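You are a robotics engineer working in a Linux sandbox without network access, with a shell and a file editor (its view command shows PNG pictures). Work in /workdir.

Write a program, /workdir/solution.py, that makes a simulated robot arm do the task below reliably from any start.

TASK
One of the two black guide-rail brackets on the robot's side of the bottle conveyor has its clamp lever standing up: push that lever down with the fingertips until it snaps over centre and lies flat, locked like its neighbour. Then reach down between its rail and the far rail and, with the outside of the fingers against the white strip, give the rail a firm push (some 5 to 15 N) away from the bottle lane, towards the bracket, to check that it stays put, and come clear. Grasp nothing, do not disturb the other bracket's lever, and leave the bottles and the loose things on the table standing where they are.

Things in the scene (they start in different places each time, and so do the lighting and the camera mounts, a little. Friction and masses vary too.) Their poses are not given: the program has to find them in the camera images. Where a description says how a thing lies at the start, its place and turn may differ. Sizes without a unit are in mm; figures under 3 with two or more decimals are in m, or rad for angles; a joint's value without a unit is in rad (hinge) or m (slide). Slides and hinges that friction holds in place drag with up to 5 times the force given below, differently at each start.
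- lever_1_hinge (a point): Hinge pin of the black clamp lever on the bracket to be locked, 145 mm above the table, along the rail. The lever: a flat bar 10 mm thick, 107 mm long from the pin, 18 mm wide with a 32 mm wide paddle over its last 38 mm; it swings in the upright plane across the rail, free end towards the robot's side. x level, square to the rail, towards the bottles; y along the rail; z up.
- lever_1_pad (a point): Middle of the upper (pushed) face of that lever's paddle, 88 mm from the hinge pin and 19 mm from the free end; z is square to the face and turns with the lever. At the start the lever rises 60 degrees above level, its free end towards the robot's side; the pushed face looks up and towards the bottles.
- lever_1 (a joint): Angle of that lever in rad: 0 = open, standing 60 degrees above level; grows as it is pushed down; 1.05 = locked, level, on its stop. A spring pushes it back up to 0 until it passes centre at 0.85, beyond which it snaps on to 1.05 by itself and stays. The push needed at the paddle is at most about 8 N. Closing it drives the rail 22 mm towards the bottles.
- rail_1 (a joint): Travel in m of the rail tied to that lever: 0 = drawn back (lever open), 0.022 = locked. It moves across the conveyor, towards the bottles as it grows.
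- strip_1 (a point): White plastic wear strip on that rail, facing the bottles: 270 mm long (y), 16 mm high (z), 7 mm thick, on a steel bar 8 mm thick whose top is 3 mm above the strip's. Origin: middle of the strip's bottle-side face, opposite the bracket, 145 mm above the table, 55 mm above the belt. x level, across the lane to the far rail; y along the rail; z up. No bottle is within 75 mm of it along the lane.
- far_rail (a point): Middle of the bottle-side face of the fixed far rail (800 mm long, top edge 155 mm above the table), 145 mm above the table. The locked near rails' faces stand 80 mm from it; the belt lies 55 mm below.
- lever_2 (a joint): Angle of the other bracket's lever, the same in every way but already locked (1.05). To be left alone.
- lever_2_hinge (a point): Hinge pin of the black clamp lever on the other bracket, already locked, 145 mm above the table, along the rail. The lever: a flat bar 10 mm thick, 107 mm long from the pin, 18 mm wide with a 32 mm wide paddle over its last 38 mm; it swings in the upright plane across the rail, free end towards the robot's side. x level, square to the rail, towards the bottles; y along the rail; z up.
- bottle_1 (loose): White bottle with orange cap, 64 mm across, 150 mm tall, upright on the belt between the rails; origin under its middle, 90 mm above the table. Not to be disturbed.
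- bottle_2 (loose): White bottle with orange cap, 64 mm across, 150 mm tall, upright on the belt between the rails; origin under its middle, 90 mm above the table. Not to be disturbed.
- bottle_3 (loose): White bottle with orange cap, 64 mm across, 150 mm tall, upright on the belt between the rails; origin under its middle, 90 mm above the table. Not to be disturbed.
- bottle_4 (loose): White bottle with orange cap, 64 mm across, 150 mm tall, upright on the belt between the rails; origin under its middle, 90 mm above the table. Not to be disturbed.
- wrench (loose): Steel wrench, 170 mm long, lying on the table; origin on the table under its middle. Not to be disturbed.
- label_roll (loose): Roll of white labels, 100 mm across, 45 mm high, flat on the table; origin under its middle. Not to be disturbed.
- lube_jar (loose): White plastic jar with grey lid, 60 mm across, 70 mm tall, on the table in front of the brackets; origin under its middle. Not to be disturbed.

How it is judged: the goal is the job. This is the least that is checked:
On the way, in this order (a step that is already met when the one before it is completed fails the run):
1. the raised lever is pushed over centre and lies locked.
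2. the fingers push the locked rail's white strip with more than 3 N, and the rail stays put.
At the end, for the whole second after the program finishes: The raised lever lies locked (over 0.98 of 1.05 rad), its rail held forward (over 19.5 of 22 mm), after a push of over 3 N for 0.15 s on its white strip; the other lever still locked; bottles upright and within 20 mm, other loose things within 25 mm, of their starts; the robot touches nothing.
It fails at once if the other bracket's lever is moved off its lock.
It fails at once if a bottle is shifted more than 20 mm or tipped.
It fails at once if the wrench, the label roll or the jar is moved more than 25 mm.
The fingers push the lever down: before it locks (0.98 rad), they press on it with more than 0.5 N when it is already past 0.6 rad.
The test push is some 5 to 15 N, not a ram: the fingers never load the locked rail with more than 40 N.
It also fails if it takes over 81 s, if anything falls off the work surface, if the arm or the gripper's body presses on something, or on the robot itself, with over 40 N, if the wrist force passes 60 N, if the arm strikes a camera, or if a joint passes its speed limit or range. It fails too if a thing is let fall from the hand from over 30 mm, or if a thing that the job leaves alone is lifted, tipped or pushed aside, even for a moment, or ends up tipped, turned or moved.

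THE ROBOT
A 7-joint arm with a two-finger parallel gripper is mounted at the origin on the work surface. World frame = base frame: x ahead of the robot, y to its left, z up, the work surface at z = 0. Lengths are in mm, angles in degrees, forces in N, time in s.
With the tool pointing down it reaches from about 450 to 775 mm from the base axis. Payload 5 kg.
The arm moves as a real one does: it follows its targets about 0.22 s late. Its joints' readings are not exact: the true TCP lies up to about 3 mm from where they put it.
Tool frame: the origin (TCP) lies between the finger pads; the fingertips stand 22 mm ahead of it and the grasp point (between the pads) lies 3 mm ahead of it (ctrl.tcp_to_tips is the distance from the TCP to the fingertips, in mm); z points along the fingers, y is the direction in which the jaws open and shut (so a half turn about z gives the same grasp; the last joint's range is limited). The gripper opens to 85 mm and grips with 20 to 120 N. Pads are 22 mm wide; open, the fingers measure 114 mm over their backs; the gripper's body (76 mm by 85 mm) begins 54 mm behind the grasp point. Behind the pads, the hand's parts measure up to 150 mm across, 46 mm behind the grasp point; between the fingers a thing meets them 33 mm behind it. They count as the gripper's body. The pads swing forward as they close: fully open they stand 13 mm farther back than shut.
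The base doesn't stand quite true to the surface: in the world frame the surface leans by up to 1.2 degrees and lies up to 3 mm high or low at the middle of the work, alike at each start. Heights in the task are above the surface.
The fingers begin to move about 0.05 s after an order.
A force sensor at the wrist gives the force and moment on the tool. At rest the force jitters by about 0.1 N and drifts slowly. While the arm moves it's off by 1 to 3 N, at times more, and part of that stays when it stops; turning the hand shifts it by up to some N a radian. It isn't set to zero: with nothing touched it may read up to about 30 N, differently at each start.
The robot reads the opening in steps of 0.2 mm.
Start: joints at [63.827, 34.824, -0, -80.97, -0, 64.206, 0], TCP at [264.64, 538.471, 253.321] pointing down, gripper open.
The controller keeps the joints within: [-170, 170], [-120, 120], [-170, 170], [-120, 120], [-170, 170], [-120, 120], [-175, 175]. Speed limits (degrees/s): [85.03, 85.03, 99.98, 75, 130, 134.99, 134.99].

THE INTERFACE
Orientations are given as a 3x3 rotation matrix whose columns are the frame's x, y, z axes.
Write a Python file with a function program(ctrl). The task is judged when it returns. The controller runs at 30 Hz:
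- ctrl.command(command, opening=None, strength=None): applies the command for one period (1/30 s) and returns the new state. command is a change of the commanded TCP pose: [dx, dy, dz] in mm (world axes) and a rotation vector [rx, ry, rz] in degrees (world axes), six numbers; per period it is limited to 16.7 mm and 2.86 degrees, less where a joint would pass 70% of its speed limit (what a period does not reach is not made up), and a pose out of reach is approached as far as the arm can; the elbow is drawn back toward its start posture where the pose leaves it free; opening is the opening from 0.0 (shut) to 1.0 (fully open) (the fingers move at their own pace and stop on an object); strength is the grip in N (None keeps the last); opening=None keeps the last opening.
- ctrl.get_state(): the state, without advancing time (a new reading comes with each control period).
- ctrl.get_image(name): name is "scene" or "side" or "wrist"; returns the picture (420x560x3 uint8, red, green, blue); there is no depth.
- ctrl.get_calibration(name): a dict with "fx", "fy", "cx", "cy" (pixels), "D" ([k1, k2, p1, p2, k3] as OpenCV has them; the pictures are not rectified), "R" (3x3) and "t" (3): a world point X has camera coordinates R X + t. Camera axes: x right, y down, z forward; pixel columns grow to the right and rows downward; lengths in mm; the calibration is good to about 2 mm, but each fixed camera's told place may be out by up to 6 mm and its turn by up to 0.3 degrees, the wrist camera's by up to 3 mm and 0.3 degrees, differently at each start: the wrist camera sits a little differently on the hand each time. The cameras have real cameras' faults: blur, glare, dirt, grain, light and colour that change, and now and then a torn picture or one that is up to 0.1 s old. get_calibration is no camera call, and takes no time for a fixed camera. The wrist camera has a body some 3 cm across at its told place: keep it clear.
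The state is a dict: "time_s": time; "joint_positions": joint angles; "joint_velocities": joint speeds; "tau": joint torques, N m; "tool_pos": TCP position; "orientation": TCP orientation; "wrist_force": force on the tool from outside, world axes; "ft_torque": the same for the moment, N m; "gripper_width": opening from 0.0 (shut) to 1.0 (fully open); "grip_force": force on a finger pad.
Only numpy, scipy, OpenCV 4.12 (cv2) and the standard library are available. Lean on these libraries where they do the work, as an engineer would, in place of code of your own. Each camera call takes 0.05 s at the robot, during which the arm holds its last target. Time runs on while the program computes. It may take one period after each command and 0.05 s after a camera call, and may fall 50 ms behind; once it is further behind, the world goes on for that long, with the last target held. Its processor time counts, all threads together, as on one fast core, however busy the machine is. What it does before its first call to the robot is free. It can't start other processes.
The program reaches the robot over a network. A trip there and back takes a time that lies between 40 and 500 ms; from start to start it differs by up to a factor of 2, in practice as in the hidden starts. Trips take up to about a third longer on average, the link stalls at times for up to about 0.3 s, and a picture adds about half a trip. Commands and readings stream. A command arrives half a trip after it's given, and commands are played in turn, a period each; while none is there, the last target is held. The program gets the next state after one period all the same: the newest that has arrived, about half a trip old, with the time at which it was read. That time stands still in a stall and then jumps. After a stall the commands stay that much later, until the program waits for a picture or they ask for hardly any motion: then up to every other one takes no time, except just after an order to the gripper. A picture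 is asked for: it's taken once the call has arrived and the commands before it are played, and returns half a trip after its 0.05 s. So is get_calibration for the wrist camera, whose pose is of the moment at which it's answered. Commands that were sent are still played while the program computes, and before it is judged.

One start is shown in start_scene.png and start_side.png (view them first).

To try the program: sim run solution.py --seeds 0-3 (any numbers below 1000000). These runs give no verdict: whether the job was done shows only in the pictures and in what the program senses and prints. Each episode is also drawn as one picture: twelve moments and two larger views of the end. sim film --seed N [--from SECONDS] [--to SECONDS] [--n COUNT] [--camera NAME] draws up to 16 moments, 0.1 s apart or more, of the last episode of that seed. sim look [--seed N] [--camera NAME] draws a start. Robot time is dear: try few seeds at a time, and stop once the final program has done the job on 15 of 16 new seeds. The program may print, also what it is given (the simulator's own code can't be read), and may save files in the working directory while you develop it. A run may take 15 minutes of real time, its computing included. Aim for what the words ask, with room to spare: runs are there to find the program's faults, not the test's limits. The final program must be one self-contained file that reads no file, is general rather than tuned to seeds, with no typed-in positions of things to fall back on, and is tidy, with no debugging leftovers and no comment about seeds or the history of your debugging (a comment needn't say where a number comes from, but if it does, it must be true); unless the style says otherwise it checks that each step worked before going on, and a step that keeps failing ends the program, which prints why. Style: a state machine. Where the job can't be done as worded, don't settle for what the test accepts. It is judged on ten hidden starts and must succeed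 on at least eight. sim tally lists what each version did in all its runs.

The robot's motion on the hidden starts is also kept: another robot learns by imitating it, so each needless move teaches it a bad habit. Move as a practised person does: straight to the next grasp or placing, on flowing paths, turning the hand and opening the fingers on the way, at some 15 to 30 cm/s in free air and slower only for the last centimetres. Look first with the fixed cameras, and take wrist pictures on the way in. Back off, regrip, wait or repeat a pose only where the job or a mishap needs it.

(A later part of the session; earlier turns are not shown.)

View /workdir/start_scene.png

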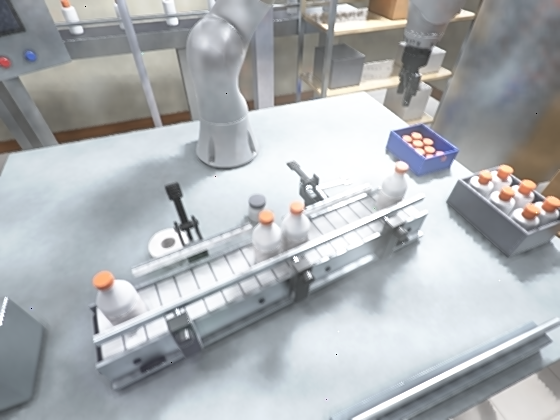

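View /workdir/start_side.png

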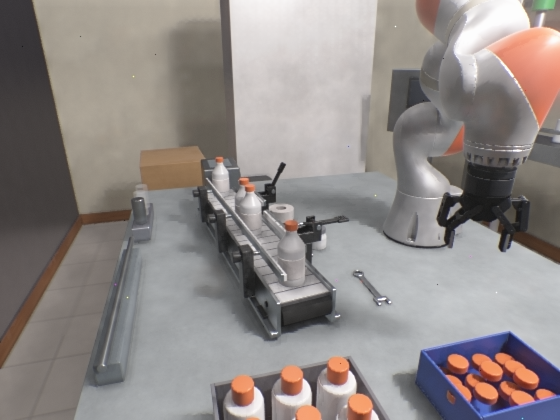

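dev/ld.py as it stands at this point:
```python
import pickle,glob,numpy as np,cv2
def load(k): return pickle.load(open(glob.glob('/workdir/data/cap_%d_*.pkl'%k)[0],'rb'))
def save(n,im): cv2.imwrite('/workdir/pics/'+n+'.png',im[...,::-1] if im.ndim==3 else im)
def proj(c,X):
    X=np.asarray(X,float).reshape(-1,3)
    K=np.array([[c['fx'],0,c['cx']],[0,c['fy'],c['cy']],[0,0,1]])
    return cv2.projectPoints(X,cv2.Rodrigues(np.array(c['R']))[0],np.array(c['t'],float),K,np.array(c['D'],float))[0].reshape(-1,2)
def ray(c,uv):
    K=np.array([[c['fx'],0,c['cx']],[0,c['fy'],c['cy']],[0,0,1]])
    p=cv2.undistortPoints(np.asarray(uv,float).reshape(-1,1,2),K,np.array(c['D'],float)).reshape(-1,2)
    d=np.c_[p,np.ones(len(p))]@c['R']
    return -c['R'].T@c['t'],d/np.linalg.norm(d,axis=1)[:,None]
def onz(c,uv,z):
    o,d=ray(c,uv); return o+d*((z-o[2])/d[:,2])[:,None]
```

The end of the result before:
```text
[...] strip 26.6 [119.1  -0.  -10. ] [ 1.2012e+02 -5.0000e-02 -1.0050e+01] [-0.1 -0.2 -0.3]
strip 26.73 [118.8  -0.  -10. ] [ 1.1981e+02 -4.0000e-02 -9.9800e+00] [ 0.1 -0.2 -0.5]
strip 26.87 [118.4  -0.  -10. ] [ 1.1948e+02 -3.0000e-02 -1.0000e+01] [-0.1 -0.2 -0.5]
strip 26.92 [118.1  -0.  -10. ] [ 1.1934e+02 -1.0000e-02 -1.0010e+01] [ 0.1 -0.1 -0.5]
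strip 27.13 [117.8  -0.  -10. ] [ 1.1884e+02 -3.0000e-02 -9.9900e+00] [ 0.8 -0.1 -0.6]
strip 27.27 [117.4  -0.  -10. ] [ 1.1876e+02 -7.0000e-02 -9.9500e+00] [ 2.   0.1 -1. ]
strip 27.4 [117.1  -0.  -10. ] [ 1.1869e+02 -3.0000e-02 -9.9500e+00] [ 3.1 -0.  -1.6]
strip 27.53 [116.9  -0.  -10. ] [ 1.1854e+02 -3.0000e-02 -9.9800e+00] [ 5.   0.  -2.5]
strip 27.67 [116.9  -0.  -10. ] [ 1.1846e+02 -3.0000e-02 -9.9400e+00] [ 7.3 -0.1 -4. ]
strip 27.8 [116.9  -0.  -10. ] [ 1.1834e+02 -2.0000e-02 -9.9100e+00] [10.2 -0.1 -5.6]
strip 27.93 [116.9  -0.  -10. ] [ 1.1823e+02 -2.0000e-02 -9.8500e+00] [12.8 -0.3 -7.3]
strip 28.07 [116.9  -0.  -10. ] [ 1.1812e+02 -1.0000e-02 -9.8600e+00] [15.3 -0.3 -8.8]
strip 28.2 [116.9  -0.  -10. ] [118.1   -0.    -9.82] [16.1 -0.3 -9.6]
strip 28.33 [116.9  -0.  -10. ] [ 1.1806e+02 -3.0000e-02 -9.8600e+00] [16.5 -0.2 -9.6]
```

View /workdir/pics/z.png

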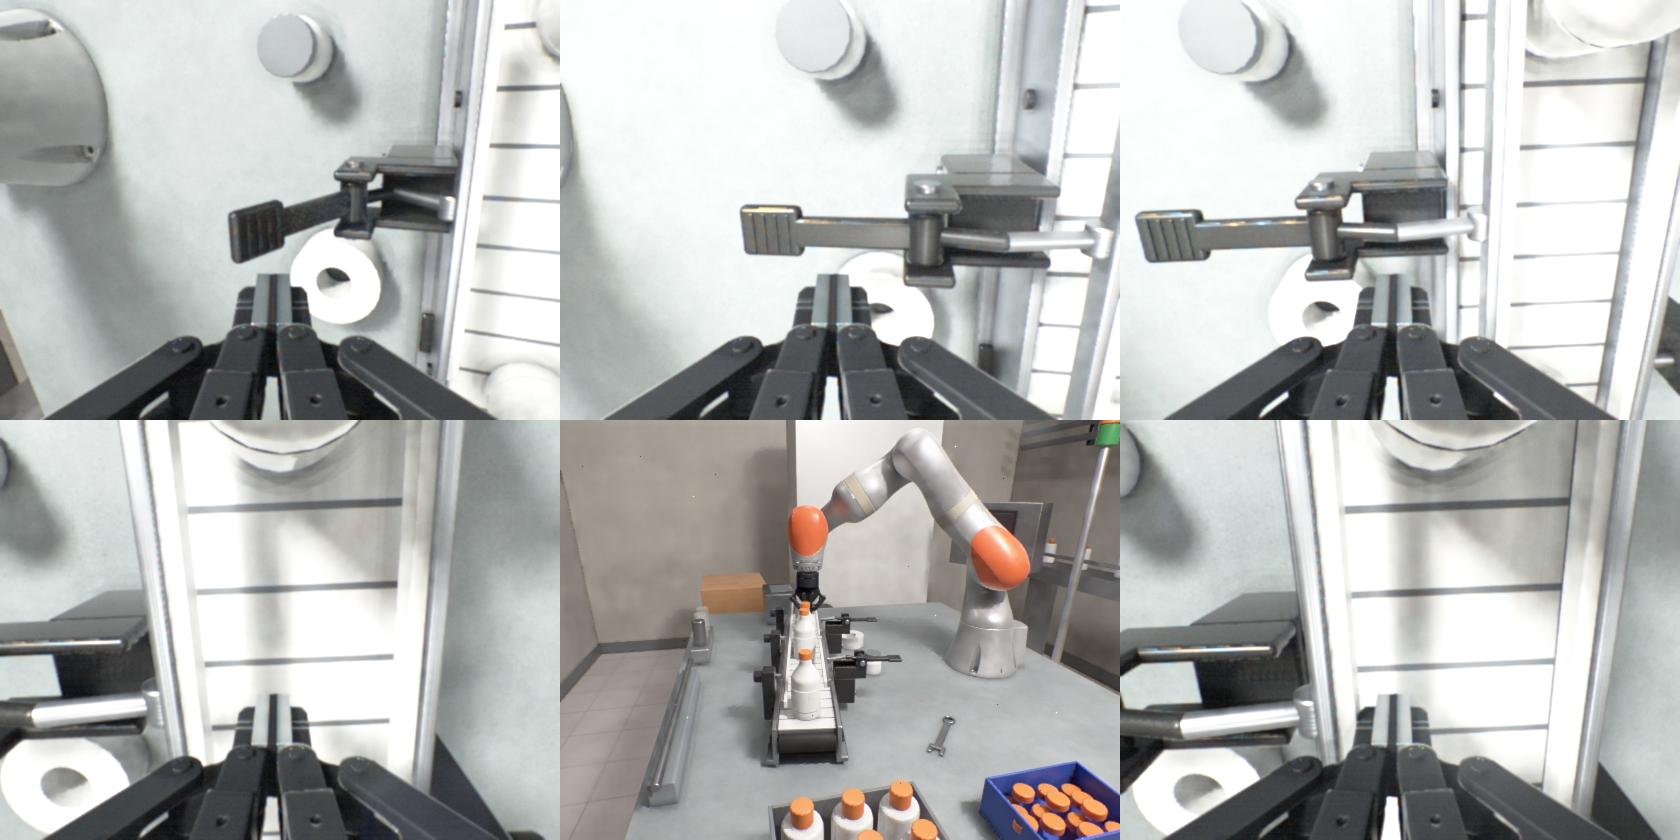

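```bash
cd /workdir; cat > solution.py <<'E'
"""Lock the raised guide-rail clamp lever, then test its rail with a push.

The fixed cameras find the bottle lane and the raised lever, a wrist picture on
the way in refines the lever's place, and the shut fingers do both pushes.

Lengths are in mm, forces in N, angles in rad. The bracket frame has its origin
on the lever's hinge pin: x towards the bottles, y along the rail, z up.
"""
import itertools
from collections import Counter, namedtuple

import cv2
import numpy as np
from scipy.interpolate import PchipInterpolator
from scipy.spatial.transform import Rotation

# The conveyor and its clamps.
PIN_HEIGHT = 145.0
CAP_HEIGHT = 233.0                       # middle of a bottle's cap
PIN_TO_STRIP = 105.0                     # with the rail locked
PIN_TO_LANE = PIN_TO_STRIP + 40.0        # to the middle of the lane
RAISED = np.radians(60.0)
LEVER_BOXES = ((0.0, 80.0, 9.0), (69.0, 107.0, 16.0))   # bar, paddle: from, to, half width
LEVER_HALF_THICKNESS = 5.0
LEVER_ROUNDING = 2.5

# The hand and its motion.
RATE = 30.0
FINGER_THICKNESS = 14.5
GRIP = 30.0
LEAN = np.radians(20.0)                  # keeps a paddle close to the base within reach
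ACCELERATION = 600.0
TRAVEL_SPEED = 260.0
BUMP_FORCE = 25.0

# The test push.
STANDOFF = 4.5                           # gap to the strip at which feeling for it begins
TOUCH_FORCE = 2.0
TEST_FORCE = 9.0
TEST_RANGE = (6.0, 13.0)
STIFFNESS = 7.5                          # N/mm of arm and fingers against the rail
MAX_YIELD = 2.5

GOOD_MATCH = 0.5
MAX_TRIES = 3
UP = np.array([0.0, 0.0, 1.0])

Sighting = namedtuple("Sighting", "pin direction match")


class Bump(Exception):
    """The hand met more force than its move should need."""


# ------------------------------------------------------------------ geometry

def grid(*ranges):
    return np.stack(np.meshgrid(*ranges, indexing="ij"), -1).reshape(-1, len(ranges)).astype(float)


def lever_axes(axes, rise):
    """Columns: along the lever, along the rail, out of the pushed face."""
    c, s = np.cos(rise), np.sin(rise)
    return axes @ np.array([[-c, 0, s], [0, 1, 0], [s, 0, c]])


def hand_axes(axes, lean):
    """Jaws across the rail, fingers down and leaning towards the robot's side."""
    z = axes @ [-np.sin(lean), 0, -np.cos(lean)]
    return np.column_stack([axes[:, 1], np.cross(z, axes[:, 1]), z])


# -------------------------------------------------------------------- vision

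class View:
    """An undistorted picture and the pose of its camera."""

    def __init__(self, image, cal):
        self.K = np.array([[cal["fx"], 0, cal["cx"]], [0, cal["fy"], cal["cy"]], [0, 0, 1]])
        self.R, self.t = np.asarray(cal["R"], float), np.asarray(cal["t"], float)
        self.eye = -self.R.T @ self.t
        self.rgb = cv2.undistort(image, self.K, np.asarray(cal["D"], float))
        grey = cv2.cvtColor(self.rgb, cv2.COLOR_RGB2GRAY).astype(np.float32)
        level = max(float(np.median(grey[::4, ::4])), 1.0)
        self.tone = np.sqrt(cv2.GaussianBlur(grey, (0, 0), 0.8) / level + 0.02)

    def project(self, points):
        seen = (points @ self.R.T + self.t) @ self.K.T
        return seen[..., :2] / seen[..., 2:]

    def pixel_size(self, points):
        return (points @ self.R[2] + self.t[2]) / self.K[0, 0]

    def at_height(self, pixels, z):
        rays = np.column_stack([pixels, np.ones(len(pixels))]) @ np.linalg.inv(self.K).T @ self.R
        return self.eye + rays * ((z - self.eye[2]) / rays[:, 2:])

    def sample(self, pixels):
        return cv2.remap(self.tone, pixels.astype(np.float32), None, cv2.INTER_LINEAR,
                         borderMode=cv2.BORDER_REPLICATE)


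def find_caps(view):
    """Places (x, y) of the orange blobs that could be caps of bottles on the belt."""
    rgb = cv2.GaussianBlur(view.rgb, (0, 0), 1.0).astype(np.float32)
    rgb *= 100 / np.maximum(np.median(rgb[::4, ::4].reshape(-1, 3), axis=0), 1)
    r, g, b = cv2.split(rgb)
    orange = (r - b > 0.11 * (r + g + b + 30)) & (r > 1.1 * g)
    _, _, stats, centres = cv2.connectedComponentsWithStats(orange.astype(np.uint8))
    places = view.at_height(centres[1:], CAP_HEIGHT)
    size = np.sqrt(stats[1:, cv2.CC_STAT_AREA]) * view.pixel_size(places)
    near = (places[:, 0] > 200) & (np.hypot(places[:, 0], places[:, 1]) < 1000)
    return places[near & (size > 10) & (size < 50), :2]


def find_lanes(caps):
    """Rows of caps that cross in front of the robot, best first: (merit, middle, axes)."""
    rows = {}
    for a, b in itertools.combinations(caps, 2):
        length = np.linalg.norm(b - a)
        if not 250 < length < 760:
            continue
        along = (b - a) / length
        reach, offset = (caps - a) @ along, (caps - a) @ [along[1], -along[0]]
        members = np.flatnonzero((np.abs(offset) < 9) & (reach > -1) & (reach < length + 1))
        middle = caps[members].mean(0)
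        across = np.linalg.svd(caps[members] - middle)[2][1]
        across = across * np.sign(across @ middle)
        if across[0] > 0.7 and across @ middle > 400:
            scatter = np.abs((caps[members] - middle) @ across).max()
            axes = Rotation.from_euler("z", np.arctan2(across[1], across[0])).as_matrix()
            rows[tuple(members)] = (min(len(members), 4) - scatter / 10, np.append(middle, 0), axes)
    return sorted(rows.values(), key=lambda row: -row[0])


def lever_outline(view, pin, axes, rise):
    """The lever's silhouette: points from the pin, outward picture normals, rounding in pixels."""
    frame = lever_axes(axes, rise)
    rim = LEVER_ROUNDING / view.pixel_size(pin + 70 * frame[:, 0])
    hulls = []
    for start, end, half_width in LEVER_BOXES:
        y, z = half_width - LEVER_ROUNDING, LEVER_HALF_THICKNESS - LEVER_ROUNDING
        corners = grid([start + LEVER_ROUNDING, end - LEVER_ROUNDING], [-y, y], [-z, z])
        pixels = view.project(pin + corners @ frame.T).astype(np.float32)
        order = cv2.convexHull(pixels, returnPoints=False).ravel()
        hulls.append((corners[order], pixels[order]))
    points, normals = [], []
    for (corners, pixels), (_, other) in zip(hulls, hulls[::-1]):
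        for i in range(len(corners)):
            edge = pixels[i] - pixels[i - 1]
            length = np.hypot(*edge)
            normal = np.array([edge[1], -edge[0]]) / length
            normal *= np.sign(normal @ (pixels[i] - pixels.mean(0)))
            count = int(np.ceil(length / (1.2 * rim)))
            for share in (np.arange(count) + 0.5) / count:
                point = corners[i - 1] + share * (corners[i] - corners[i - 1])
                pixel = (pixels[i - 1] + share * edge + rim * normal).tolist()
                # Leave out what lies in the bracket's cheeks or where bar and paddle join.
                if point[0] > 25 and cv2.pointPolygonTest(other, pixel, True) < -1.5 * rim:
                    points.append(point)
                    normals.append(normal)
    return np.array(points) @ frame.T, np.array(normals), rim


def best_match(view, pins, axes, rise, gap=1.3):
    """Of the candidate pins, the one whose lever stands out darkest, and its match (up to 1)."""
    points, normals, rim = lever_outline(view, pins.mean(0), axes, rise)
    pixels = view.project(pins[:, None] + points) + rim * normals
    contrast = view.sample(pixels + gap * normals) - view.sample(pixels - gap * normals)
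    match = np.tanh(contrast / 0.25).mean(1)
    return pins[match.argmax()], float(match.max())


def sight_lever(view, pin, axes, rise, reach):
    """Search square to the line of sight, coarse to fine, within reach of the given pin."""
    middle = pin + 80 * lever_axes(axes, rise)[:, 0]
    direction = (middle - view.eye) / np.linalg.norm(middle - view.eye)
    plane = np.linalg.svd(direction[None])[2][1:]
    pixel = view.pixel_size(middle)
    for half, step, gap in ((reach, 1.5, 2.0), (2.4, 0.3, 1.2)):
        shifts = np.arange(-half, half + step / 2, step)
        pin, match = best_match(view, pin + grid(shifts, shifts) @ plane, axes, rise,
                                max(1.3, gap / pixel))
    return Sighting(pin, direction, match)


def triangulate(sightings):
    """Least-squares pin from (sighting, spread) pairs and the pin's stated height."""
    normal = np.diag([0, 0, 1 / 5.0 ** 2])
    target = normal @ (PIN_HEIGHT * UP)
    for sighting, spread in sightings:
        weight = (np.eye(3) - np.outer(sighting.direction, sighting.direction)) / spread ** 2
        normal, target = normal + weight, target + weight @ sighting.pin
    return np.linalg.solve(normal, target)


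def find_raised_lever(scene, side):
    """Bracket axes and (sighting, spread) pairs of the raised lever, or None."""
    stretch = grid(np.arange(-12, 13, 3) - PIN_TO_LANE, np.arange(-50, 50, 2.5), [PIN_HEIGHT])
    candidates = []
    for merit, middle, axes in find_lanes(find_caps(scene))[:4]:
        for y in range(-300, 301, 100):
            pin, match = best_match(scene, middle + (stretch + [0, y, 0]) @ axes.T, axes, RAISED)
            candidates.append((match + 0.1 * merit, pin, axes))
    found, best = None, 2.4 * GOOD_MATCH + 0.2
    for rank, pin, axes in sorted(candidates, key=lambda c: -c[0])[:4]:
        sightings = [(sight_lever(scene, pin, axes, RAISED, 3.0), 4.5),
                     (sight_lever(side, pin, axes, RAISED, 21.0), 5.0)]
        total = rank + max(sightings[1][0].match, 0.8 * GOOD_MATCH)
        if total > best:
            found, best = (axes, [s for s in sightings if s[0].match > GOOD_MATCH]), total
    return found


# -------------------------------------------------------------------- motion

class Arm:
    """Streams the fingertips' pose to the controller, with the fingers shut."""

    def __init__(self, ctrl):
        self.ctrl = ctrl
        self.wrist_cal = ctrl.get_calibration("wrist")
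        self.state = ctrl.get_state()
        hand, tcp = self.state["orientation"], self.state["tool_pos"]
        R, t = np.asarray(self.wrist_cal["R"]), np.asarray(self.wrist_cal["t"])
        self.hand_to_camera = R @ hand, R @ tcp + t
        self.tip, self.hand = self.read_tip(), np.array(hand)

    def read_tip(self):
        return self.state["tool_pos"] + self.ctrl.tcp_to_tips * self.state["orientation"][:, 2]

    def read_force(self):
        return np.array(self.state["wrist_force"])

    def step(self, tip, hand):
        shift = tip - self.tip - self.ctrl.tcp_to_tips * (hand[:, 2] - self.hand[:, 2])
        turn = Rotation.from_matrix(hand @ self.hand.T).as_rotvec(degrees=True)
        self.state = self.ctrl.command(np.concatenate([shift, turn]), opening=0.0, strength=GRIP)
        self.tip, self.hand = tip, hand

    def hold(self, seconds):
        for _ in range(round(seconds * RATE)):
            self.step(self.tip, self.hand)

    def resync(self):
        """Come to rest and take the pose reached as the commanded one."""
        self.hold(1.0)
        self.tip, self.hand = self.read_tip(), np.array(self.state["orientation"])

    def glide(self, waypoints, speeds, hand=None, turn_by=1.0, max_force=BUMP_FORCE):
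        """Follow one smooth curve through the waypoints, passing each at its speed.

        The hand turns to its new orientation over the first turn_by of the way.
        """
        knots = np.vstack([self.tip, waypoints])
        chord = np.append(0, np.cumsum(np.linalg.norm(np.diff(knots, axis=0), axis=1) + 1e-3))
        curve = PchipInterpolator(chord, knots)
        way = np.linspace(0, chord[-1], 400)
        speed = np.minimum(np.interp(way, chord[1:], speeds),
                           np.sqrt(2 * ACCELERATION * np.minimum(way, way[::-1])))
        clock = np.append(0, np.cumsum(2 * np.diff(way) / (speed[1:] + speed[:-1])))
        ticks = np.linspace(0, clock[-1], int(np.ceil(clock[-1] * RATE)) + 1)[1:]
        start, unloaded = self.hand, self.read_force()
        turn = Rotation.from_matrix((start if hand is None else hand) @ start.T).as_rotvec()
        for s in np.interp(ticks, clock, way):
            share = np.sin(np.pi / 2 * min(s / (turn_by * chord[-1]), 1.0)) ** 2
            self.step(curve(s), Rotation.from_rotvec(share * turn).as_matrix() @ start)
            if np.linalg.norm(self.read_force() - unloaded) > max_force:
                raise Bump

    def back_off(self):
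        """Return the target to just short of where a bump was felt."""
        felt = self.read_tip()
        away = felt - self.tip
        self.step(felt + 3 * away / max(np.linalg.norm(away), 1e-3), self.hand)
        self.resync()

    def look(self):
        """A wrist picture at the end of a move, once the lagging arm has caught up."""
        self.hold(0.3)
        image = self.ctrl.get_image("wrist")
        self.hold(1 / RATE)
        if np.linalg.norm(self.read_tip() - self.tip) > 4.0:
            self.resync()
            image = self.ctrl.get_image("wrist")
        R, t = self.hand_to_camera
        R = R @ self.state["orientation"].T
        return View(image, dict(self.wrist_cal, R=R, t=t - R @ self.state["tool_pos"]))


# ------------------------------------------------------------- state machine

class Job:
    """Each state is a method that returns the next state, or None at the end."""

    def __init__(self, ctrl):
        self.ctrl = ctrl
        self.arm = Arm(ctrl)
        self.failures = Counter()
        self.pin = self.axes = self.fixed_sightings = None
        self.extra_depth = 0.0

    def run(self):
        state = self.survey
        while state is not None:
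            try:
                state = state()
            except Bump:
                self.arm.back_off()
                self.rise_clear()
                state = self.retry(self.approach, "the hand bumped into something")

    def retry(self, state, reason):
        self.failures[reason] += 1
        if self.failures[reason] < MAX_TRIES:
            print(f"Trying again: {reason}.")
            return state
        print(f"Giving up after {MAX_TRIES} tries: {reason}.")
        return None

    def at(self, x, z):
        """A point in the lever's plane of swing."""
        return self.pin + self.axes @ [x, 0, z]

    def rise_clear(self):
        height = max(self.at(0, 135)[2] - self.arm.tip[2], 10.0)
        self.arm.glide([self.arm.tip + height * UP], [150], max_force=np.inf)

    def survey(self):
        """Find the raised lever with the fixed cameras."""
        found = find_raised_lever(*(View(self.ctrl.get_image(name), self.ctrl.get_calibration(name))
                                    for name in ("scene", "side")))
        if found is None:
            return self.retry(self.survey, "the fixed cameras show no raised lever")
        self.axes, self.fixed_sightings = found
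        self.pin = triangulate(self.fixed_sightings)
        return self.approach

    def approach(self):
        """Travel to just above the lever, rising over bottle height first."""
        hover = self.at(-5, 130)
        over = self.arm.tip + 0.25 * (hover - self.arm.tip)
        over[2] = hover[2]
        self.arm.glide([over, hover], [TRAVEL_SPEED] * 2, hand_axes(self.axes, LEAN))
        return self.aim

    def aim(self):
        """Refine the lever's place with the wrist camera."""
        view = self.arm.look()
        raised = sight_lever(view, self.pin, self.axes, RAISED, 21.0)
        if raised.match > GOOD_MATCH:
            self.pin = triangulate(self.fixed_sightings + [(raised, 1.5)])
            return self.push_lever
        if self.failures and sight_lever(view, self.pin, self.axes, 0.0, 9.0).match > GOOD_MATCH:
            return self.enter_lane
        return self.retry(self.aim, "the wrist camera does not show the lever")

    def push_lever(self):
        """Sweep the paddle down its arc, past centre and just short of its stop."""
        rises = np.radians([64, 54, 44, 34, 24, 14, 3.5])
        radii = np.linspace(84, 94, len(rises))
        # One edge of the leaning fingertips bears on the paddle, so their middle stands off it.
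        offsets = LEVER_HALF_THICKNESS + FINGER_THICKNESS * np.abs(np.sin(rises - LEAN))
        path = [self.pin + lever_axes(self.axes, rise) @ [radius, 0, offset]
                for rise, radius, offset in zip(rises, radii, offsets)]
        path[-1] = path[-1] - self.extra_depth * UP
        self.arm.glide(path, [70, 70, 90, 90, 80, 60, 25], max_force=BUMP_FORCE + 10)
        self.arm.hold(0.1)
        return self.check_lever

    def check_lever(self):
        """Lift off the paddle and see that the lever stays down."""
        self.arm.glide([self.at(-85, 35), self.at(-55, 60)], [150, 150])
        view = self.arm.look()
        flat = sight_lever(view, self.pin, self.axes, 0.0, 9.0)
        if flat.match > GOOD_MATCH:
            return self.enter_lane
        self.rise_clear()
        self.extra_depth += 3.0
        return self.retry(self.approach, "the lever did not stay down")

    def enter_lane(self):
        """Hop over the bracket and down between the rails, ending close to the strip."""
        touch = PIN_TO_STRIP + FINGER_THICKNESS
        height = max((self.arm.tip - self.pin)[2], 60)
        path = [self.at(45, height), self.at(touch + 3, 48), self.at(touch + 13, 20),
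                self.at(touch + 11, 0), self.at(touch + STANDOFF, -6)]
        self.arm.glide(path, [220, 170, 110, 60, 30], hand_axes(self.axes, 0.0), turn_by=0.8)
        return self.test_rail

    def test_rail(self):
        """Feel for the strip, push on it, and see that the rail neither lies back nor yields."""
        arm, push = self.arm, -self.axes[:, 0]
        arm.hold(0.5)
        forces = []
        for _ in range(4):
            arm.hold(1 / RATE)
            forces.append(arm.read_force())
        unloaded, start = np.mean(forces, axis=0), arm.tip

        def advance():
            return (arm.read_tip() - start) @ push

        def load():
            return (unloaded - arm.read_force()) @ push

        # The readings come late, so the target never leads the last free place
        # by more than the squeeze that gives the test force.
        squeeze, target = TEST_FORCE / STIFFNESS, 0.0
        for _ in range(int(8 * RATE)):
            if load() > TOUCH_FORCE or target > STANDOFF + 11:
                break
            target = max(target, advance() + 1.25 * squeeze - load() / STIFFNESS)
            arm.step(start + target * push, arm.hand)
        if load() <= TOUCH_FORCE:
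            return self.rail_failed("the strip is not where a locked rail holds it")

        touched, held = advance(), 0
        for tick in range(1, int(5 * RATE)):
            held = held + 1 if TEST_RANGE[0] < load() < TEST_RANGE[1] else 0
            if advance() - touched > MAX_YIELD:
                return self.rail_failed("the rail gave way")
            if held >= 0.4 * RATE:
                print(f"Lever locked; its rail stayed put under {load():.1f} N.")
                return self.withdraw
            if tick % 20 == 0 and not held:
                target += np.clip((TEST_FORCE - load()) / STIFFNESS, -2.0, 0.8)
            arm.step(start + target * push, arm.hand)
        return self.rail_failed("the test push did not settle")

    def rail_failed(self, reason):
        self.withdraw()
        return self.retry(self.approach, reason)

    def withdraw(self):
        """Ease off the strip and rise clear of the rails and the bottles."""
        self.arm.glide([self.arm.tip + self.axes @ [6, 0, 1], self.at(PIN_TO_LANE - 10, 25),
                        self.at(PIN_TO_LANE - 10, 120)], [60, 160, 220], max_force=np.inf)
        self.arm.hold(0.3)
        return None


def program(ctrl):
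    Job(ctrl).run()
E
cd dev; cat > t4.py <<'E'
import sys; sys.path.insert(0,'..')
from ld import *; import solution as S, time
for k in range(12):
  for j in (0,1):
    d=load(k); t=time.time(); V=[S.View(d[n][j],d[n+'_cal']) for n in ('scene','side')]
    r=S.find_raised_lever(*V); t=time.time()-t
    print(k,[round(float(l[0]),1) for l in S.find_lanes(S.find_caps(V[0]))][:5],np.degrees(np.arctan2(r[0][1,0],r[0][0,0])).round(1),S.triangulate(r[1]).round(1),[round(s[0].match,2) for s in r[1]],round(t,3))
E
python3 t4.py
cat > wrap_tail.py <<'E'

import pickle,os,time
class _Proxy:
    def __init__(s,c): s.c=c; s.tcp_to_tips=c.tcp_to_tips; s.log=[]; s.shots=[]; s.job=None; s.tag=''
    def get_state(s): return s.c.get_state()
    def get_calibration(s,n): return s.c.get_calibration(n)
    def get_image(s,n):
        im=s.c.get_image(n); s.shots.append([n,im,None]); return im
    def command(s,*a,**k):
        st=s.c.command(*a,**k); s.log.append((s.tag,s.job.arm.tip.copy(),st)); return st
def program(ctrl):
    p=_Proxy(ctrl); job=Job(p); p.job=job; sights=[]
    vi=View.__init__
    def init(v,im,cal): vi(v,im,cal); p.shots[-1][2]=cal
    View.__init__=init
    global sight_lever
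    sl=sight_lever
    def sight_lever(v,pin,A,rise,reach):
        r=sl(v,pin,A,rise,reach); sights.append((p.tag,rise,r.pin,r.direction,r.match)); return r
    for n in 'survey approach aim push_lever check_lever enter_lane test_rail withdraw'.split():
        def mk(n,f):
            def g(): p.tag=n; return f()
            return g
        setattr(job,n,mk(n,getattr(job,n)))
    try: job.run()
    finally:
        k=len([f for f in os.listdir('/workdir/data') if f.startswith('run')])
        pickle.dump(dict(log=p.log,shots=p.shots,pin=job.pin,A=job.axes,sights=sights),open('/workdir/data/run%d.pkl'%k,'wb')); print('run',k)
E
cat > go.sh <<'E'
cd /workdir; cat solution.py dev/wrap_tail.py > dev/w.py
for s in "$@"; do sim run dev/w.py --seeds $s-$s | grep -v "^1 run"; done
E
cat > an.py <<'E'
from ld import *; import sys
np.set_printoptions(precision=1,suppress=True,floatmode='fixed')
for k in sys.argv[1:]:
    d=pickle.load(open('../data/run%s.pkl'%k,'rb')); A=d['A'];pin=d['pin']; L=d['log']
    tag=np.array([l[0] for l in L]); T=np.array([l[2]['time_s'] for l in L]); C=np.array([A.T@(l[1]-pin) for l in L])
    X=np.array([A.T@(l[2]['tool_pos']+22*l[2]['orientation'][:,2]-pin) for l in L]); F=np.array([A.T@l[2]['wrist_force'] for l in L]); Q=np.array([l[2]['joint_positions'] for l in L]); V=np.array([l[2]['joint_velocities'] for l in L])
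    print('run',k,'pin',pin,'yaw %.1f'%np.degrees(np.arctan2(A[1,0],A[0,0])),'q4min %.0f q6max %.0f'%(Q[:,3].min(),Q[:,5].max()),' '.join('%s %.1f'%(t[:5],T[tag==t][0]) for t in dict.fromkeys(tag)))
    print('   ',' '.join('%s%d %s %.2f;'%(s[0][:3],s[1],A.T@(s[2]-pin),s[4]) for s in d['sights'][:2]+[s for s in d['sights'] if s[0]!='survey']))
    m=np.flatnonzero(tag=='push_lever'); f=F[m[0]:m[-1]+25]-F[m[0]+3]; 
    n=np.linalg.norm(f,axis=1); i=np.flatnonzero(n>3.5)
    print('    lever peak %.1f'%n.max(),'first',X[m[0]+i[0]] if len(i) else None,'last',X[m[0]+i[-1]] if len(i) else None,'lowest %.1f'%X[m[0]:m[-1]+25,2].min())
    m=np.flatnonzero(tag=='test_rail')
    if len(m):
        f=F[m[0]:m[-1]+20]-F[m[15:19]].mean(0); i=np.flatnonzero((f[:,0]>1.5)&(np.arange(len(f))>18))
        print('    strip touch',X[m[0]+i[0]],'peak',f[f[:,0].argmax()],'cmd',C[m[-1]],'act',X[m[-1]],'t>5N %.2f'%((f[:,0]>5).sum()/30))
    if len(sys.argv)==2:
        for i in range(0,len(L),3): print(tag[i],round(T[i],2),C[i],X[i],F[i]-F[0])
E
bash go.sh 1; python3 an.py 0
```

```text
0 [3.8, 2.9, 2.8, 2.7, 2.6] -11.9 [ 452.9 -143.6  144.4] [0.83, 0.9] 0.094
0 [3.7, 2.9, 2.7, 2.7, 2.6] -11.9 [ 453.4 -143.5  144.2] [0.86, 0.9] 0.093
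1 [3.7, 3.0, 2.9, 2.7, 2.0] 20.4 [514.2 -42.9 142.4] [0.81, 0.9] 0.091
1 [3.8, 3.0, 2.9, 2.7, 2.0] 20.4 [514.3 -42.8 142.3] [0.81, 0.9] 0.1
2 [3.9, 3.0, 3.0, 2.8, 2.0] -16.6 [ 476.5 -228.9  143.1] [0.8, 0.84] 0.093
2 [3.9, 3.0, 3.0, 2.8, 2.0] -16.6 [ 476.6 -228.9  143. ] [0.8, 0.84] 0.092
3 [3.7, 2.7, 2.7, 2.0, 2.0] -6.7 [ 486.3 -217.9  146.2] [0.84, 0.85] 0.092
3 [3.7, 2.7, 2.7, 2.0, 2.0] -6.6 [ 486.  -218.   146.2] [0.84, 0.85] 0.092
4 [2.8, 2.8, 2.8, 2.6, 2.5] 14.9 [528.2 -62.7 143.3] [0.78, 0.92] 0.094
4 [2.9, 2.6, 2.0, 2.0, 2.0] 14.9 [528.1 -62.9 143.1] [0.78, 0.93] 0.093
5 [3.9, 3.8, 3.0, 2.9, 2.8] -17.3 [601.5 170.4 139. ] [0.82, 0.77] 0.091
5 [3.9, 3.8, 2.9, 2.9, 2.9] -17.3 [601.4 170.1 138.8] [0.81, 0.77] 0.093
6 [3.7, 3.0, 2.9, 2.8, 2.0] -0.5 [481.  237.  140.5] [0.89, 0.93] 0.09
6 [3.7, 3.0, 2.9, 2.7, 2.0] -0.5 [481.  237.  140.5] [0.89, 0.93] 0.093
7 [3.7, 3.0, 2.9, 2.8, 2.0] -10.6 [ 503.6 -146.1  145.3] [0.72, 0.74] 0.091
7 [3.7, 3.0, 2.9, 2.8, 2.0] -10.6 [ 503.5 -146.1  145.3] [0.72, 0.73] 0.094
8 [3.5, 2.9, 2.8, 2.7, 2.0] -3.3 [538.  193.6 141. ] [0.75, 0.86] 0.09
8 [3.5, 2.9, 2.8, 2.7, 2.0] -3.3 [537.8 193.6 141. ] [0.75, 0.86] 0.089
9 [3.6, 2.9, 2.9, 2.8, 2.7] -5.0 [519.7  79.3 140.1] [0.89, 0.78] 0.088
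9 [3.6, 2.9, 2.9, 2.8, 2.7] -5.0 [519.6  79.3 140. ] [0.88, 0.78] 0.091
10 [3.9, 3.9, 2.9, 2.9, 2.9] -7.0 [ 445.  -247.5  144.1] [0.83, 0.9] 0.097
10 [3.9, 3.9, 3.0, 2.9, 2.9] -7.0 [ 445.  -247.6  144.1] [0.83, 0.9] 0.094
11 [3.8, 3.7, 2.8, 2.8, 2.7] -7.8 [550.7 238.  141.6] [0.83, 0.83] 0.095
11 [3.8, 3.7, 2.8, 2.8, 2.7] -7.8 [550.7 238.  141.6] [0.83, 0.83] 0.097
seed 1: ran (17.79 s, 0.11 s of it while the program computed)
  peaks (forces smoothed over 0.04 s; joint_speed as a share of its limit): {'wrist_N': 12.01, 'joint_speed': 0.44}
  printed:
    Lever locked; its rail stayed put under 10.8 N.
    run 0
seed 1 drawn, picture: /workdir/pics/film_16_1.png
run 0 pin [512.7 -46.7 143.1] yaw 20.4 q4min -100 q6max 86 appro 1.5 aim 4.4 push_ 5.3 check 7.7 enter 9.3 test_ 11.0 withd 14.7
    sur1 [ 7.5 -0.4  1.9] 0.81; sur1 [ 2.5  5.1 -1.5] 0.90; aim1 [0.2 0.2 1.6] 0.73; che0 [-1.3 -0.3  0.7] 0.78;
    lever peak 12.1 first [-34.5  -0.1  78.6] last [-84.7  -0.2  33.5] lowest 16.1
    strip touch [119.1  -0.1  -6.0] peak [11.1 -0.3 -5.0] cmd [117.7  -0.0  -6.0] act [118.6  -0.0  -5.9] t>5N 0.93
approach 1.47 [-29.0 635.0  88.3] [-29.0 634.9  88.2] [0.0 0.0 0.0]
approach 1.57 [-28.9 632.1  89.2] [-29.0 634.9  88.3] [-0.1 -0.1 -0.1]
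approach 1.67 [-28.5 623.6  92.1] [-29.0 635.0  88.3] [-0.0 -0.1  0.0]
approach 1.77 [-27.9 609.3  97.1] [-29.0 635.0  88.3] [ 0.0 -0.1  0.0]
approach 1.87 [-27.1 589.3 104.2] [-29.0 634.9  88.3] [-0.2  0.2  0.1]
approach 1.97 [-26.1 564.7 112.5] [-29.0 634.3  88.5] [0.0 0.9 0.0]
approach 2.07 [-25.0 539.7 120.0] [-28.9 631.1  89.5] [-0.2  1.1 -0.5]
approach 2.17 [-23.9 514.6 125.6] [-28.5 623.8  92.0] [ 0.5  1.5 -1.1]
approach 2.27 [-22.9 489.4 128.8] [-27.9 611.3  96.5] [0.6 1.0 0.1]
approach 2.37 [-21.8 464.0 129.2] [-26.9 593.6 102.8] [0.6 1.1 0.1]
approach 2.47 [-20.7 438.6 129.2] [-25.6 571.9 110.0] [ 0.0  0.0 -0.0]
approach 2.57 [-19.6 413.2 129.2] [-24.3 548.3 117.0] [ 0.4  0.7 -0.7]
approach 2.67 [-18.6 387.7 129.2] [-23.2 523.7 122.7] [0.5 0.5 1.8]
approach 2.77 [-17.5 362.1 129.2] [-22.1 498.8 126.3] [-0.2  0.6  1.0]
approach 2.87 [-16.4 336.6 129.2] [-21.0 473.5 128.0] [ 1.1  1.0 -0.2]
approach 2.97 [-15.3 310.9 129.2] [-19.9 448.2 128.7] [-0.1  0.7 -0.0]
approach 3.07 [-14.2 285.2 129.2] [-18.8 422.7 129.0] [ 0.3  0.4 -0.7]
approach 3.17 [-13.1 259.5 129.2] [-17.7 397.3 129.1] [ 1.2  0.7 -0.1]
approach 3.27 [-12.0 233.6 129.2] [-16.7 371.8 129.1] [ 1.7  0.8 -1.2]
approach 3.37 [-10.9 207.8 129.2] [-15.6 346.3 129.1] [ 0.7  0.6 -1.4]
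approach 3.47 [ -9.8 181.8 129.2] [-14.5 320.8 129.1] [ 1.9  1.0 -0.4]
approach 3.57 [ -8.7 155.8 129.2] [-13.4 295.2 129.1] [ 1.1  1.0 -2.3]
approach 3.67 [ -7.6 129.8 129.2] [-12.3 269.5 129.1] [ 1.8  1.5 -1.8]
approach 3.77 [ -6.5 103.6 129.2] [-11.3 243.8 129.1] [ 3.2  1.5 -1.2]
approach 3.87 [ -5.4  77.4 129.2] [-10.1 218.0 129.1] [ 2.3  1.6 -2.1]
approach 3.97 [ -4.3  51.5 129.2] [ -9.0 192.1 129.2] [ 2.4  2.1 -3.4]
approach 4.07 [ -3.4  30.3 129.2] [ -8.0 166.1 129.2] [ 3.5  2.5 -0.9]
approach 4.17 [ -2.8  15.2 129.2] [ -6.8 140.2 129.2] [ 2.9  2.0 -1.3]
approach 4.27 [ -2.4   6.1 129.2] [ -5.7 114.1 129.2] [ 4.0  1.2 -1.2]
aim 4.37 [ -2.3   3.0 129.2] [ -4.6  88.0 129.2] [4.0 1.0 0.6]
aim 4.47 [ -2.3   3.0 129.2] [ -3.7  63.0 129.2] [ 3.6  1.5 -1.7]
aim 4.57 [ -2.3   3.0 129.2] [ -3.0  41.5 129.2] [ 4.1  0.7 -1.1]
aim 5.25 [ -2.3   3.0 129.2] [ -2.3   3.1 129.2] [ 3.3  2.3 -1.5]
push_lever 5.35 [ -2.3   2.9 127.4] [ -2.2   3.1 129.2] [ 3.3  2.2 -1.4]
push_lever 5.45 [ -3.1   2.4 119.3] [ -2.3   3.0 129.2] [ 3.3  2.2 -1.3]
push_lever 5.55 [ -4.8   1.9 111.0] [ -2.2   3.0 129.2] [ 3.3  2.3 -1.2]
push_lever 5.65 [ -7.3   1.5 103.5] [ -2.2   3.0 129.2] [ 3.3  2.3 -1.3]
push_lever 5.75 [-10.3   1.1  97.0] [ -2.2   3.0 128.8] [ 3.5  2.6 -0.8]
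push_lever 5.85 [-13.9   0.8  91.4] [ -2.4   2.8 125.8] [ 3.3  2.2 -0.9]
push_lever 5.95 [-17.8   0.4  86.7] [ -3.2   2.5 119.9] [ 2.9  2.3 -1.5]
push_lever 6.05 [-22.0   0.1  83.0] [ -4.7   2.0 113.0] [ 3.6  1.5 -0.9]
push_lever 6.15 [-27.1  -0.1  80.4] [ -6.9   1.6 106.0] [ 3.7  2.2 -1.6]
push_lever 6.25 [-34.4  -0.1  78.6] [-9.7  1.2 99.4] [ 3.6  2.6 -1.1]
push_lever 6.35 [-41.3   0.0  76.4] [-13.1   0.8  93.6] [ 3.0  2.1 -2.0]
push_lever 6.45 [-48.1   0.0  72.9] [-16.8   0.5  88.7] [ 3.7  1.9 -1.9]
push_lever 6.55 [-55.4   0.0  68.4] [-21.0   0.2  84.8] [ 3.8  2.7 -1.3]
push_lever 6.65 [-62.5   0.0  63.0] [-26.3   0.0  81.9] [ 3.4  1.7 -1.5]
push_lever 6.75 [-69.1   0.0  56.8] [-32.6  -0.1  79.4] [5.9 2.2 0.1]
push_lever 6.85 [-74.8  -0.0  50.2] [-38.6  -0.1  76.8] [12.6  2.4 -4.4]
push_lever 6.95 [-79.7  -0.0  43.4] [-45.2  -0.1  73.4] [13.4  2.2 -2.9]
push_lever 7.05 [-83.7  -0.0  36.9] [-52.2  -0.2  69.1] [15.3  1.5 -2.7]
push_lever 7.15 [-86.9   0.0  31.0] [-59.0  -0.3  64.1] [15.3  2.5 -1.2]
push_lever 7.25 [-89.3   0.0  25.7] [-65.6  -0.2  58.2] [14.1  1.3 -0.5]
push_lever 7.35 [-91.1   0.0  21.4] [-71.5  -0.3  51.9] [11.8  1.1  0.7]
push_lever 7.45 [-92.3   0.0  17.9] [-76.8  -0.3  45.5] [10.5  1.5  1.6]
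push_lever 7.55 [-93.2  -0.0  15.2] [-81.1  -0.2  39.4] [7.7 1.3 0.9]
push_lever 7.65 [-93.3   0.0  14.8] [-84.7  -0.2  33.5] [6.4 1.2 0.6]
check_lever 7.75 [-92.9   0.0  16.2] [-87.6  -0.1  28.2] [4.4 1.3 0.2]
check_lever 7.85 [-90.9  -0.0  22.9] [-89.8  -0.0  23.6] [ 3.1  2.6 -1.5]
check_lever 7.95 [-85.6   0.0  34.1] [-91.4  -0.0  19.8] [ 3.6  1.8 -1.2]
check_lever 8.05 [-77.0  -0.0  45.0] [-92.4  -0.0  17.2] [ 3.0  2.5 -1.8]
check_lever 8.15 [-66.0   0.0  53.9] [-92.9   0.0  16.1] [ 3.2  2.1 -1.7]
check_lever 8.25 [-57.9   0.0  58.6] [-92.5   0.1  17.6] [ 2.5  2.4 -2.4]
check_lever 8.35 [-55.0  -0.0  60.0] [-90.4   0.0  23.0] [ 2.2  2.3 -2.2]
check_lever 8.45 [-55.0  -0.0  60.0] [-85.7  -0.1  31.5] [ 3.2  2.0 -1.9]
check_lever 8.55 [-55.0  -0.0  60.0] [-78.3  -0.2  40.9] [ 2.8  2.6 -1.2]
check_lever 9.23 [-55.0  -0.0  60.0] [-55.1  -0.0  59.9] [ 3.3  2.0 -1.4]
enter_lane 9.33 [-53.6  -0.0  60.0] [-55.0  -0.0  60.0] [ 3.2  2.0 -1.4]
enter_lane 9.43 [-46.6  -0.0  60.0] [-55.0  -0.0  60.0] [ 3.3  2.0 -1.5]
enter_lane 9.53 [-33.6  -0.0  60.0] [-55.0  -0.0  60.0] [ 3.1  2.0 -1.5]
enter_lane 9.63 [-14.5  -0.0  60.0] [-54.9   0.0  60.0] [ 3.4  2.0 -1.6]
enter_lane 9.73 [ 7.5 -0.0 60.0] [-54.6  -0.0  60.0] [ 2.9  2.0 -1.3]
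enter_lane 9.83 [29.4 -0.0 60.0] [-52.2  -0.0  60.0] [ 2.5  1.8 -1.3]
enter_lane 9.93 [51.4 -0.0 59.9] [-45.5  -0.1  60.0] [ 2.6  2.0 -1.7]
enter_lane 10.03 [75.1 -0.0 58.5] [-33.7  -0.2  60.0] [ 2.8  1.6 -1.6]
enter_lane 10.13 [97.2  0.0 55.6] [-17.0  -0.2  59.8] [ 3.7  1.6 -1.1]
enter_lane 10.23 [114.2   0.0  51.6] [ 2.5 -0.2 59.6] [3.4 1.8 0.6]
enter_lane 10.33 [124.4  -0.0  46.2] [23.4 -0.1 59.4] [ 3.5  0.9 -1.0]
enter_lane 10.43 [130.6   0.0  32.2] [45.4 -0.1 58.9] [2.6 2.0 0.7]
enter_lane 10.53 [132.5  -0.0  19.1] [67.9 -0.1 57.6] [ 2.5  1.5 -0.6]
enter_lane 10.63 [131.9   0.0   9.1] [88.8 -0.2 55.3] [ 3.2  1.6 -0.9]
enter_lane 10.73 [130.9  -0.0   1.8] [105.8  -0.1  51.7] [2.5 2.1 0.3]
enter_lane 10.83 [128.8  -0.0  -2.6] [118.0  -0.1  44.9] [2.5 3.4 1.2]
enter_lane 10.93 [125.2   0.0  -5.2] [125.7  -0.1  34.4] [3.5 2.3 0.9]
test_rail 11.03 [124.0  -0.0  -6.0] [129.5  -0.1  23.3] [2.3 1.8 0.4]
test_rail 11.13 [124.0  -0.0  -6.0] [130.7  -0.1  13.4] [ 2.7  2.2 -0.6]
test_rail 11.23 [124.0  -0.0  -6.0] [130.3  -0.1   5.7] [ 2.8  2.4 -0.3]
test_rail 11.33 [124.0  -0.0  -6.0] [128.5   0.0   0.3] [ 2.8  2.7 -0.2]
test_rail 11.43 [124.0  -0.0  -6.0] [126.3  -0.0  -3.1] [ 1.8  1.9 -0.7]
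test_rail 11.53 [124.0  -0.0  -6.0] [125.1  -0.1  -4.7] [ 2.3  1.6 -0.2]
test_rail 11.63 [124.0  -0.0  -6.0] [124.4  -0.0  -5.5] [ 2.3  2.1 -0.1]
test_rail 11.73 [122.9   0.0  -6.0] [124.2  -0.0  -5.8] [ 2.5  1.9 -0.2]
test_rail 11.83 [122.7   0.0  -6.0] [124.1  -0.0  -5.9] [ 2.4  2.0 -0.0]
test_rail 11.93 [122.6  -0.0  -6.0] [124.0  -0.0  -6.0] [ 2.5  1.9 -0.0]
test_rail 12.03 [122.6  -0.0  -6.0] [124.0  -0.0  -6.0] [ 2.8  1.8 -0.0]
test_rail 12.13 [122.4  -0.0  -6.0] [123.6  -0.0  -6.0] [ 2.4  1.9 -0.1]
test_rail 12.23 [122.0  -0.0  -6.0] [123.2  -0.0  -6.0] [2.4 2.2 0.0]
test_rail 12.33 [121.6  -0.0  -6.0] [122.9  -0.0  -6.0] [2.5 1.8 0.1]
test_rail 12.43 [121.3   0.0  -6.0] [122.7  -0.0  -6.0] [2.4 1.8 0.1]
test_rail 12.53 [121.2   0.0  -6.0] [122.6  -0.0  -6.0] [2.4 2.0 0.2]
test_rail 12.63 [121.1  -0.0  -6.0] [122.4  -0.0  -6.0] [2.4 2.1 0.5]
test_rail 12.73 [120.9  -0.0  -6.0] [122.1  -0.1  -6.0] [2.3 2.0 0.4]
test_rail 12.83 [120.5  -0.0  -6.0] [121.8  -0.0  -6.0] [2.4 2.1 0.2]
test_rail 12.93 [120.2  -0.0  -6.0] [121.6   0.0  -6.0] [2.6 2.2 0.2]
test_rail 13.03 [120.0  -0.0  -6.0] [121.4  -0.0  -6.0] [2.5 2.1 0.2]
test_rail 13.13 [119.8   0.0  -6.0] [121.2  -0.0  -6.0] [2.5 2.0 0.3]
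test_rail 13.23 [119.7  -0.0  -6.0] [121.0   0.0  -6.0] [2.6 2.0 0.2]
test_rail 13.33 [119.5  -0.0  -6.0] [120.6  -0.0  -6.0] [2.6 2.1 0.1]
test_rail 13.43 [119.2  -0.0  -6.0] [120.4  -0.0  -6.0] [2.5 2.1 0.2]
test_rail 13.53 [118.8  -0.0  -6.0] [120.1  -0.0  -6.0] [2.6 2.1 0.2]
test_rail 13.63 [118.6  -0.0  -6.0] [120.0   0.0  -6.0] [2.5 1.9 0.0]
test_rail 13.73 [118.4   0.0  -6.0] [119.7  -0.0  -6.0] [2.6 2.1 0.1]
test_rail 13.83 [118.2  -0.0  -6.0] [119.5  -0.0  -6.0] [ 2.8  1.9 -0.2]
test_rail 13.93 [118.0  -0.0  -6.0] [119.2  -0.0  -6.0] [ 2.6  2.3 -0.1]
test_rail 14.03 [117.7  -0.0  -6.0] [119.1  -0.1  -6.0] [ 3.9  2.2 -0.4]
test_rail 14.13 [117.7  -0.0  -6.0] [118.9  -0.0  -6.0] [ 5.4  2.2 -1.1]
test_rail 14.23 [117.7  -0.0  -6.0] [118.8  -0.0  -6.0] [ 7.2  2.0 -1.9]
test_rail 14.33 [117.7  -0.0  -6.0] [118.8  -0.0  -5.9] [ 8.8  1.8 -2.8]
test_rail 14.43 [117.7  -0.0  -6.0] [118.7  -0.0  -5.9] [10.8  1.9 -3.9]
test_rail 14.53 [117.7  -0.0  -6.0] [118.6  -0.0  -5.9] [12.1  1.8 -4.7]
test_rail 14.63 [117.7  -0.0  -6.0] [118.6  -0.0  -5.9] [12.9  1.5 -5.1]
withdraw 14.73 [118.1  -0.0  -6.0] [118.6  -0.0  -5.9] [13.2  1.8 -5.2]
withdraw 14.83 [122.8  -0.0  -5.3] [118.6   0.0  -5.9] [13.3  1.7 -5.2]
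withdraw 14.93 [126.7   0.0  -2.7] [118.6   0.0  -5.9] [13.3  1.8 -5.1]
withdraw 15.03 [130.9  -0.0   4.9] [118.6  -0.0  -5.9] [13.4  1.7 -5.2]
withdraw 15.13 [134.5  -0.0  18.5] [118.6   0.1  -5.9] [12.3  1.8 -5.0]
withdraw 15.23 [135.0   0.0  34.0] [119.3   0.0  -5.8] [ 1.8  2.3 -0.4]
withdraw 15.33 [135.0   0.0  50.3] [121.9  -0.0  -5.0] [ 2.3  1.8 -0.7]
withdraw 15.43 [135.0   0.0  67.9] [125.4  -0.0  -2.1] [ 2.0  1.8 -0.3]
withdraw 15.53 [135.0   0.0  87.0] [129.3  -0.0   4.7] [ 2.5  2.5 -1.0]
withdraw 15.63 [135.0   0.0 103.7] [132.4  -0.0  15.7] [ 2.3  1.9 -0.9]
withdraw 15.73 [135.0   0.0 114.6] [134.0  -0.1  29.4] [ 2.8  2.8 -1.3]
withdraw 15.83 [135.0   0.0 119.7] [134.8  -0.1  44.9] [ 2.5  1.6 -0.7]
withdraw 15.93 [135.0   0.0 120.0] [135.1  -0.1  61.9] [2.7 2.0 0.3]
withdraw 16.03 [135.0   0.0 120.0] [135.3  -0.2  79.5] [1.9 1.9 0.2]
withdraw 16.13 [135.0   0.0 120.0] [135.4  -0.2  95.5] [1.4 2.0 0.1]
```

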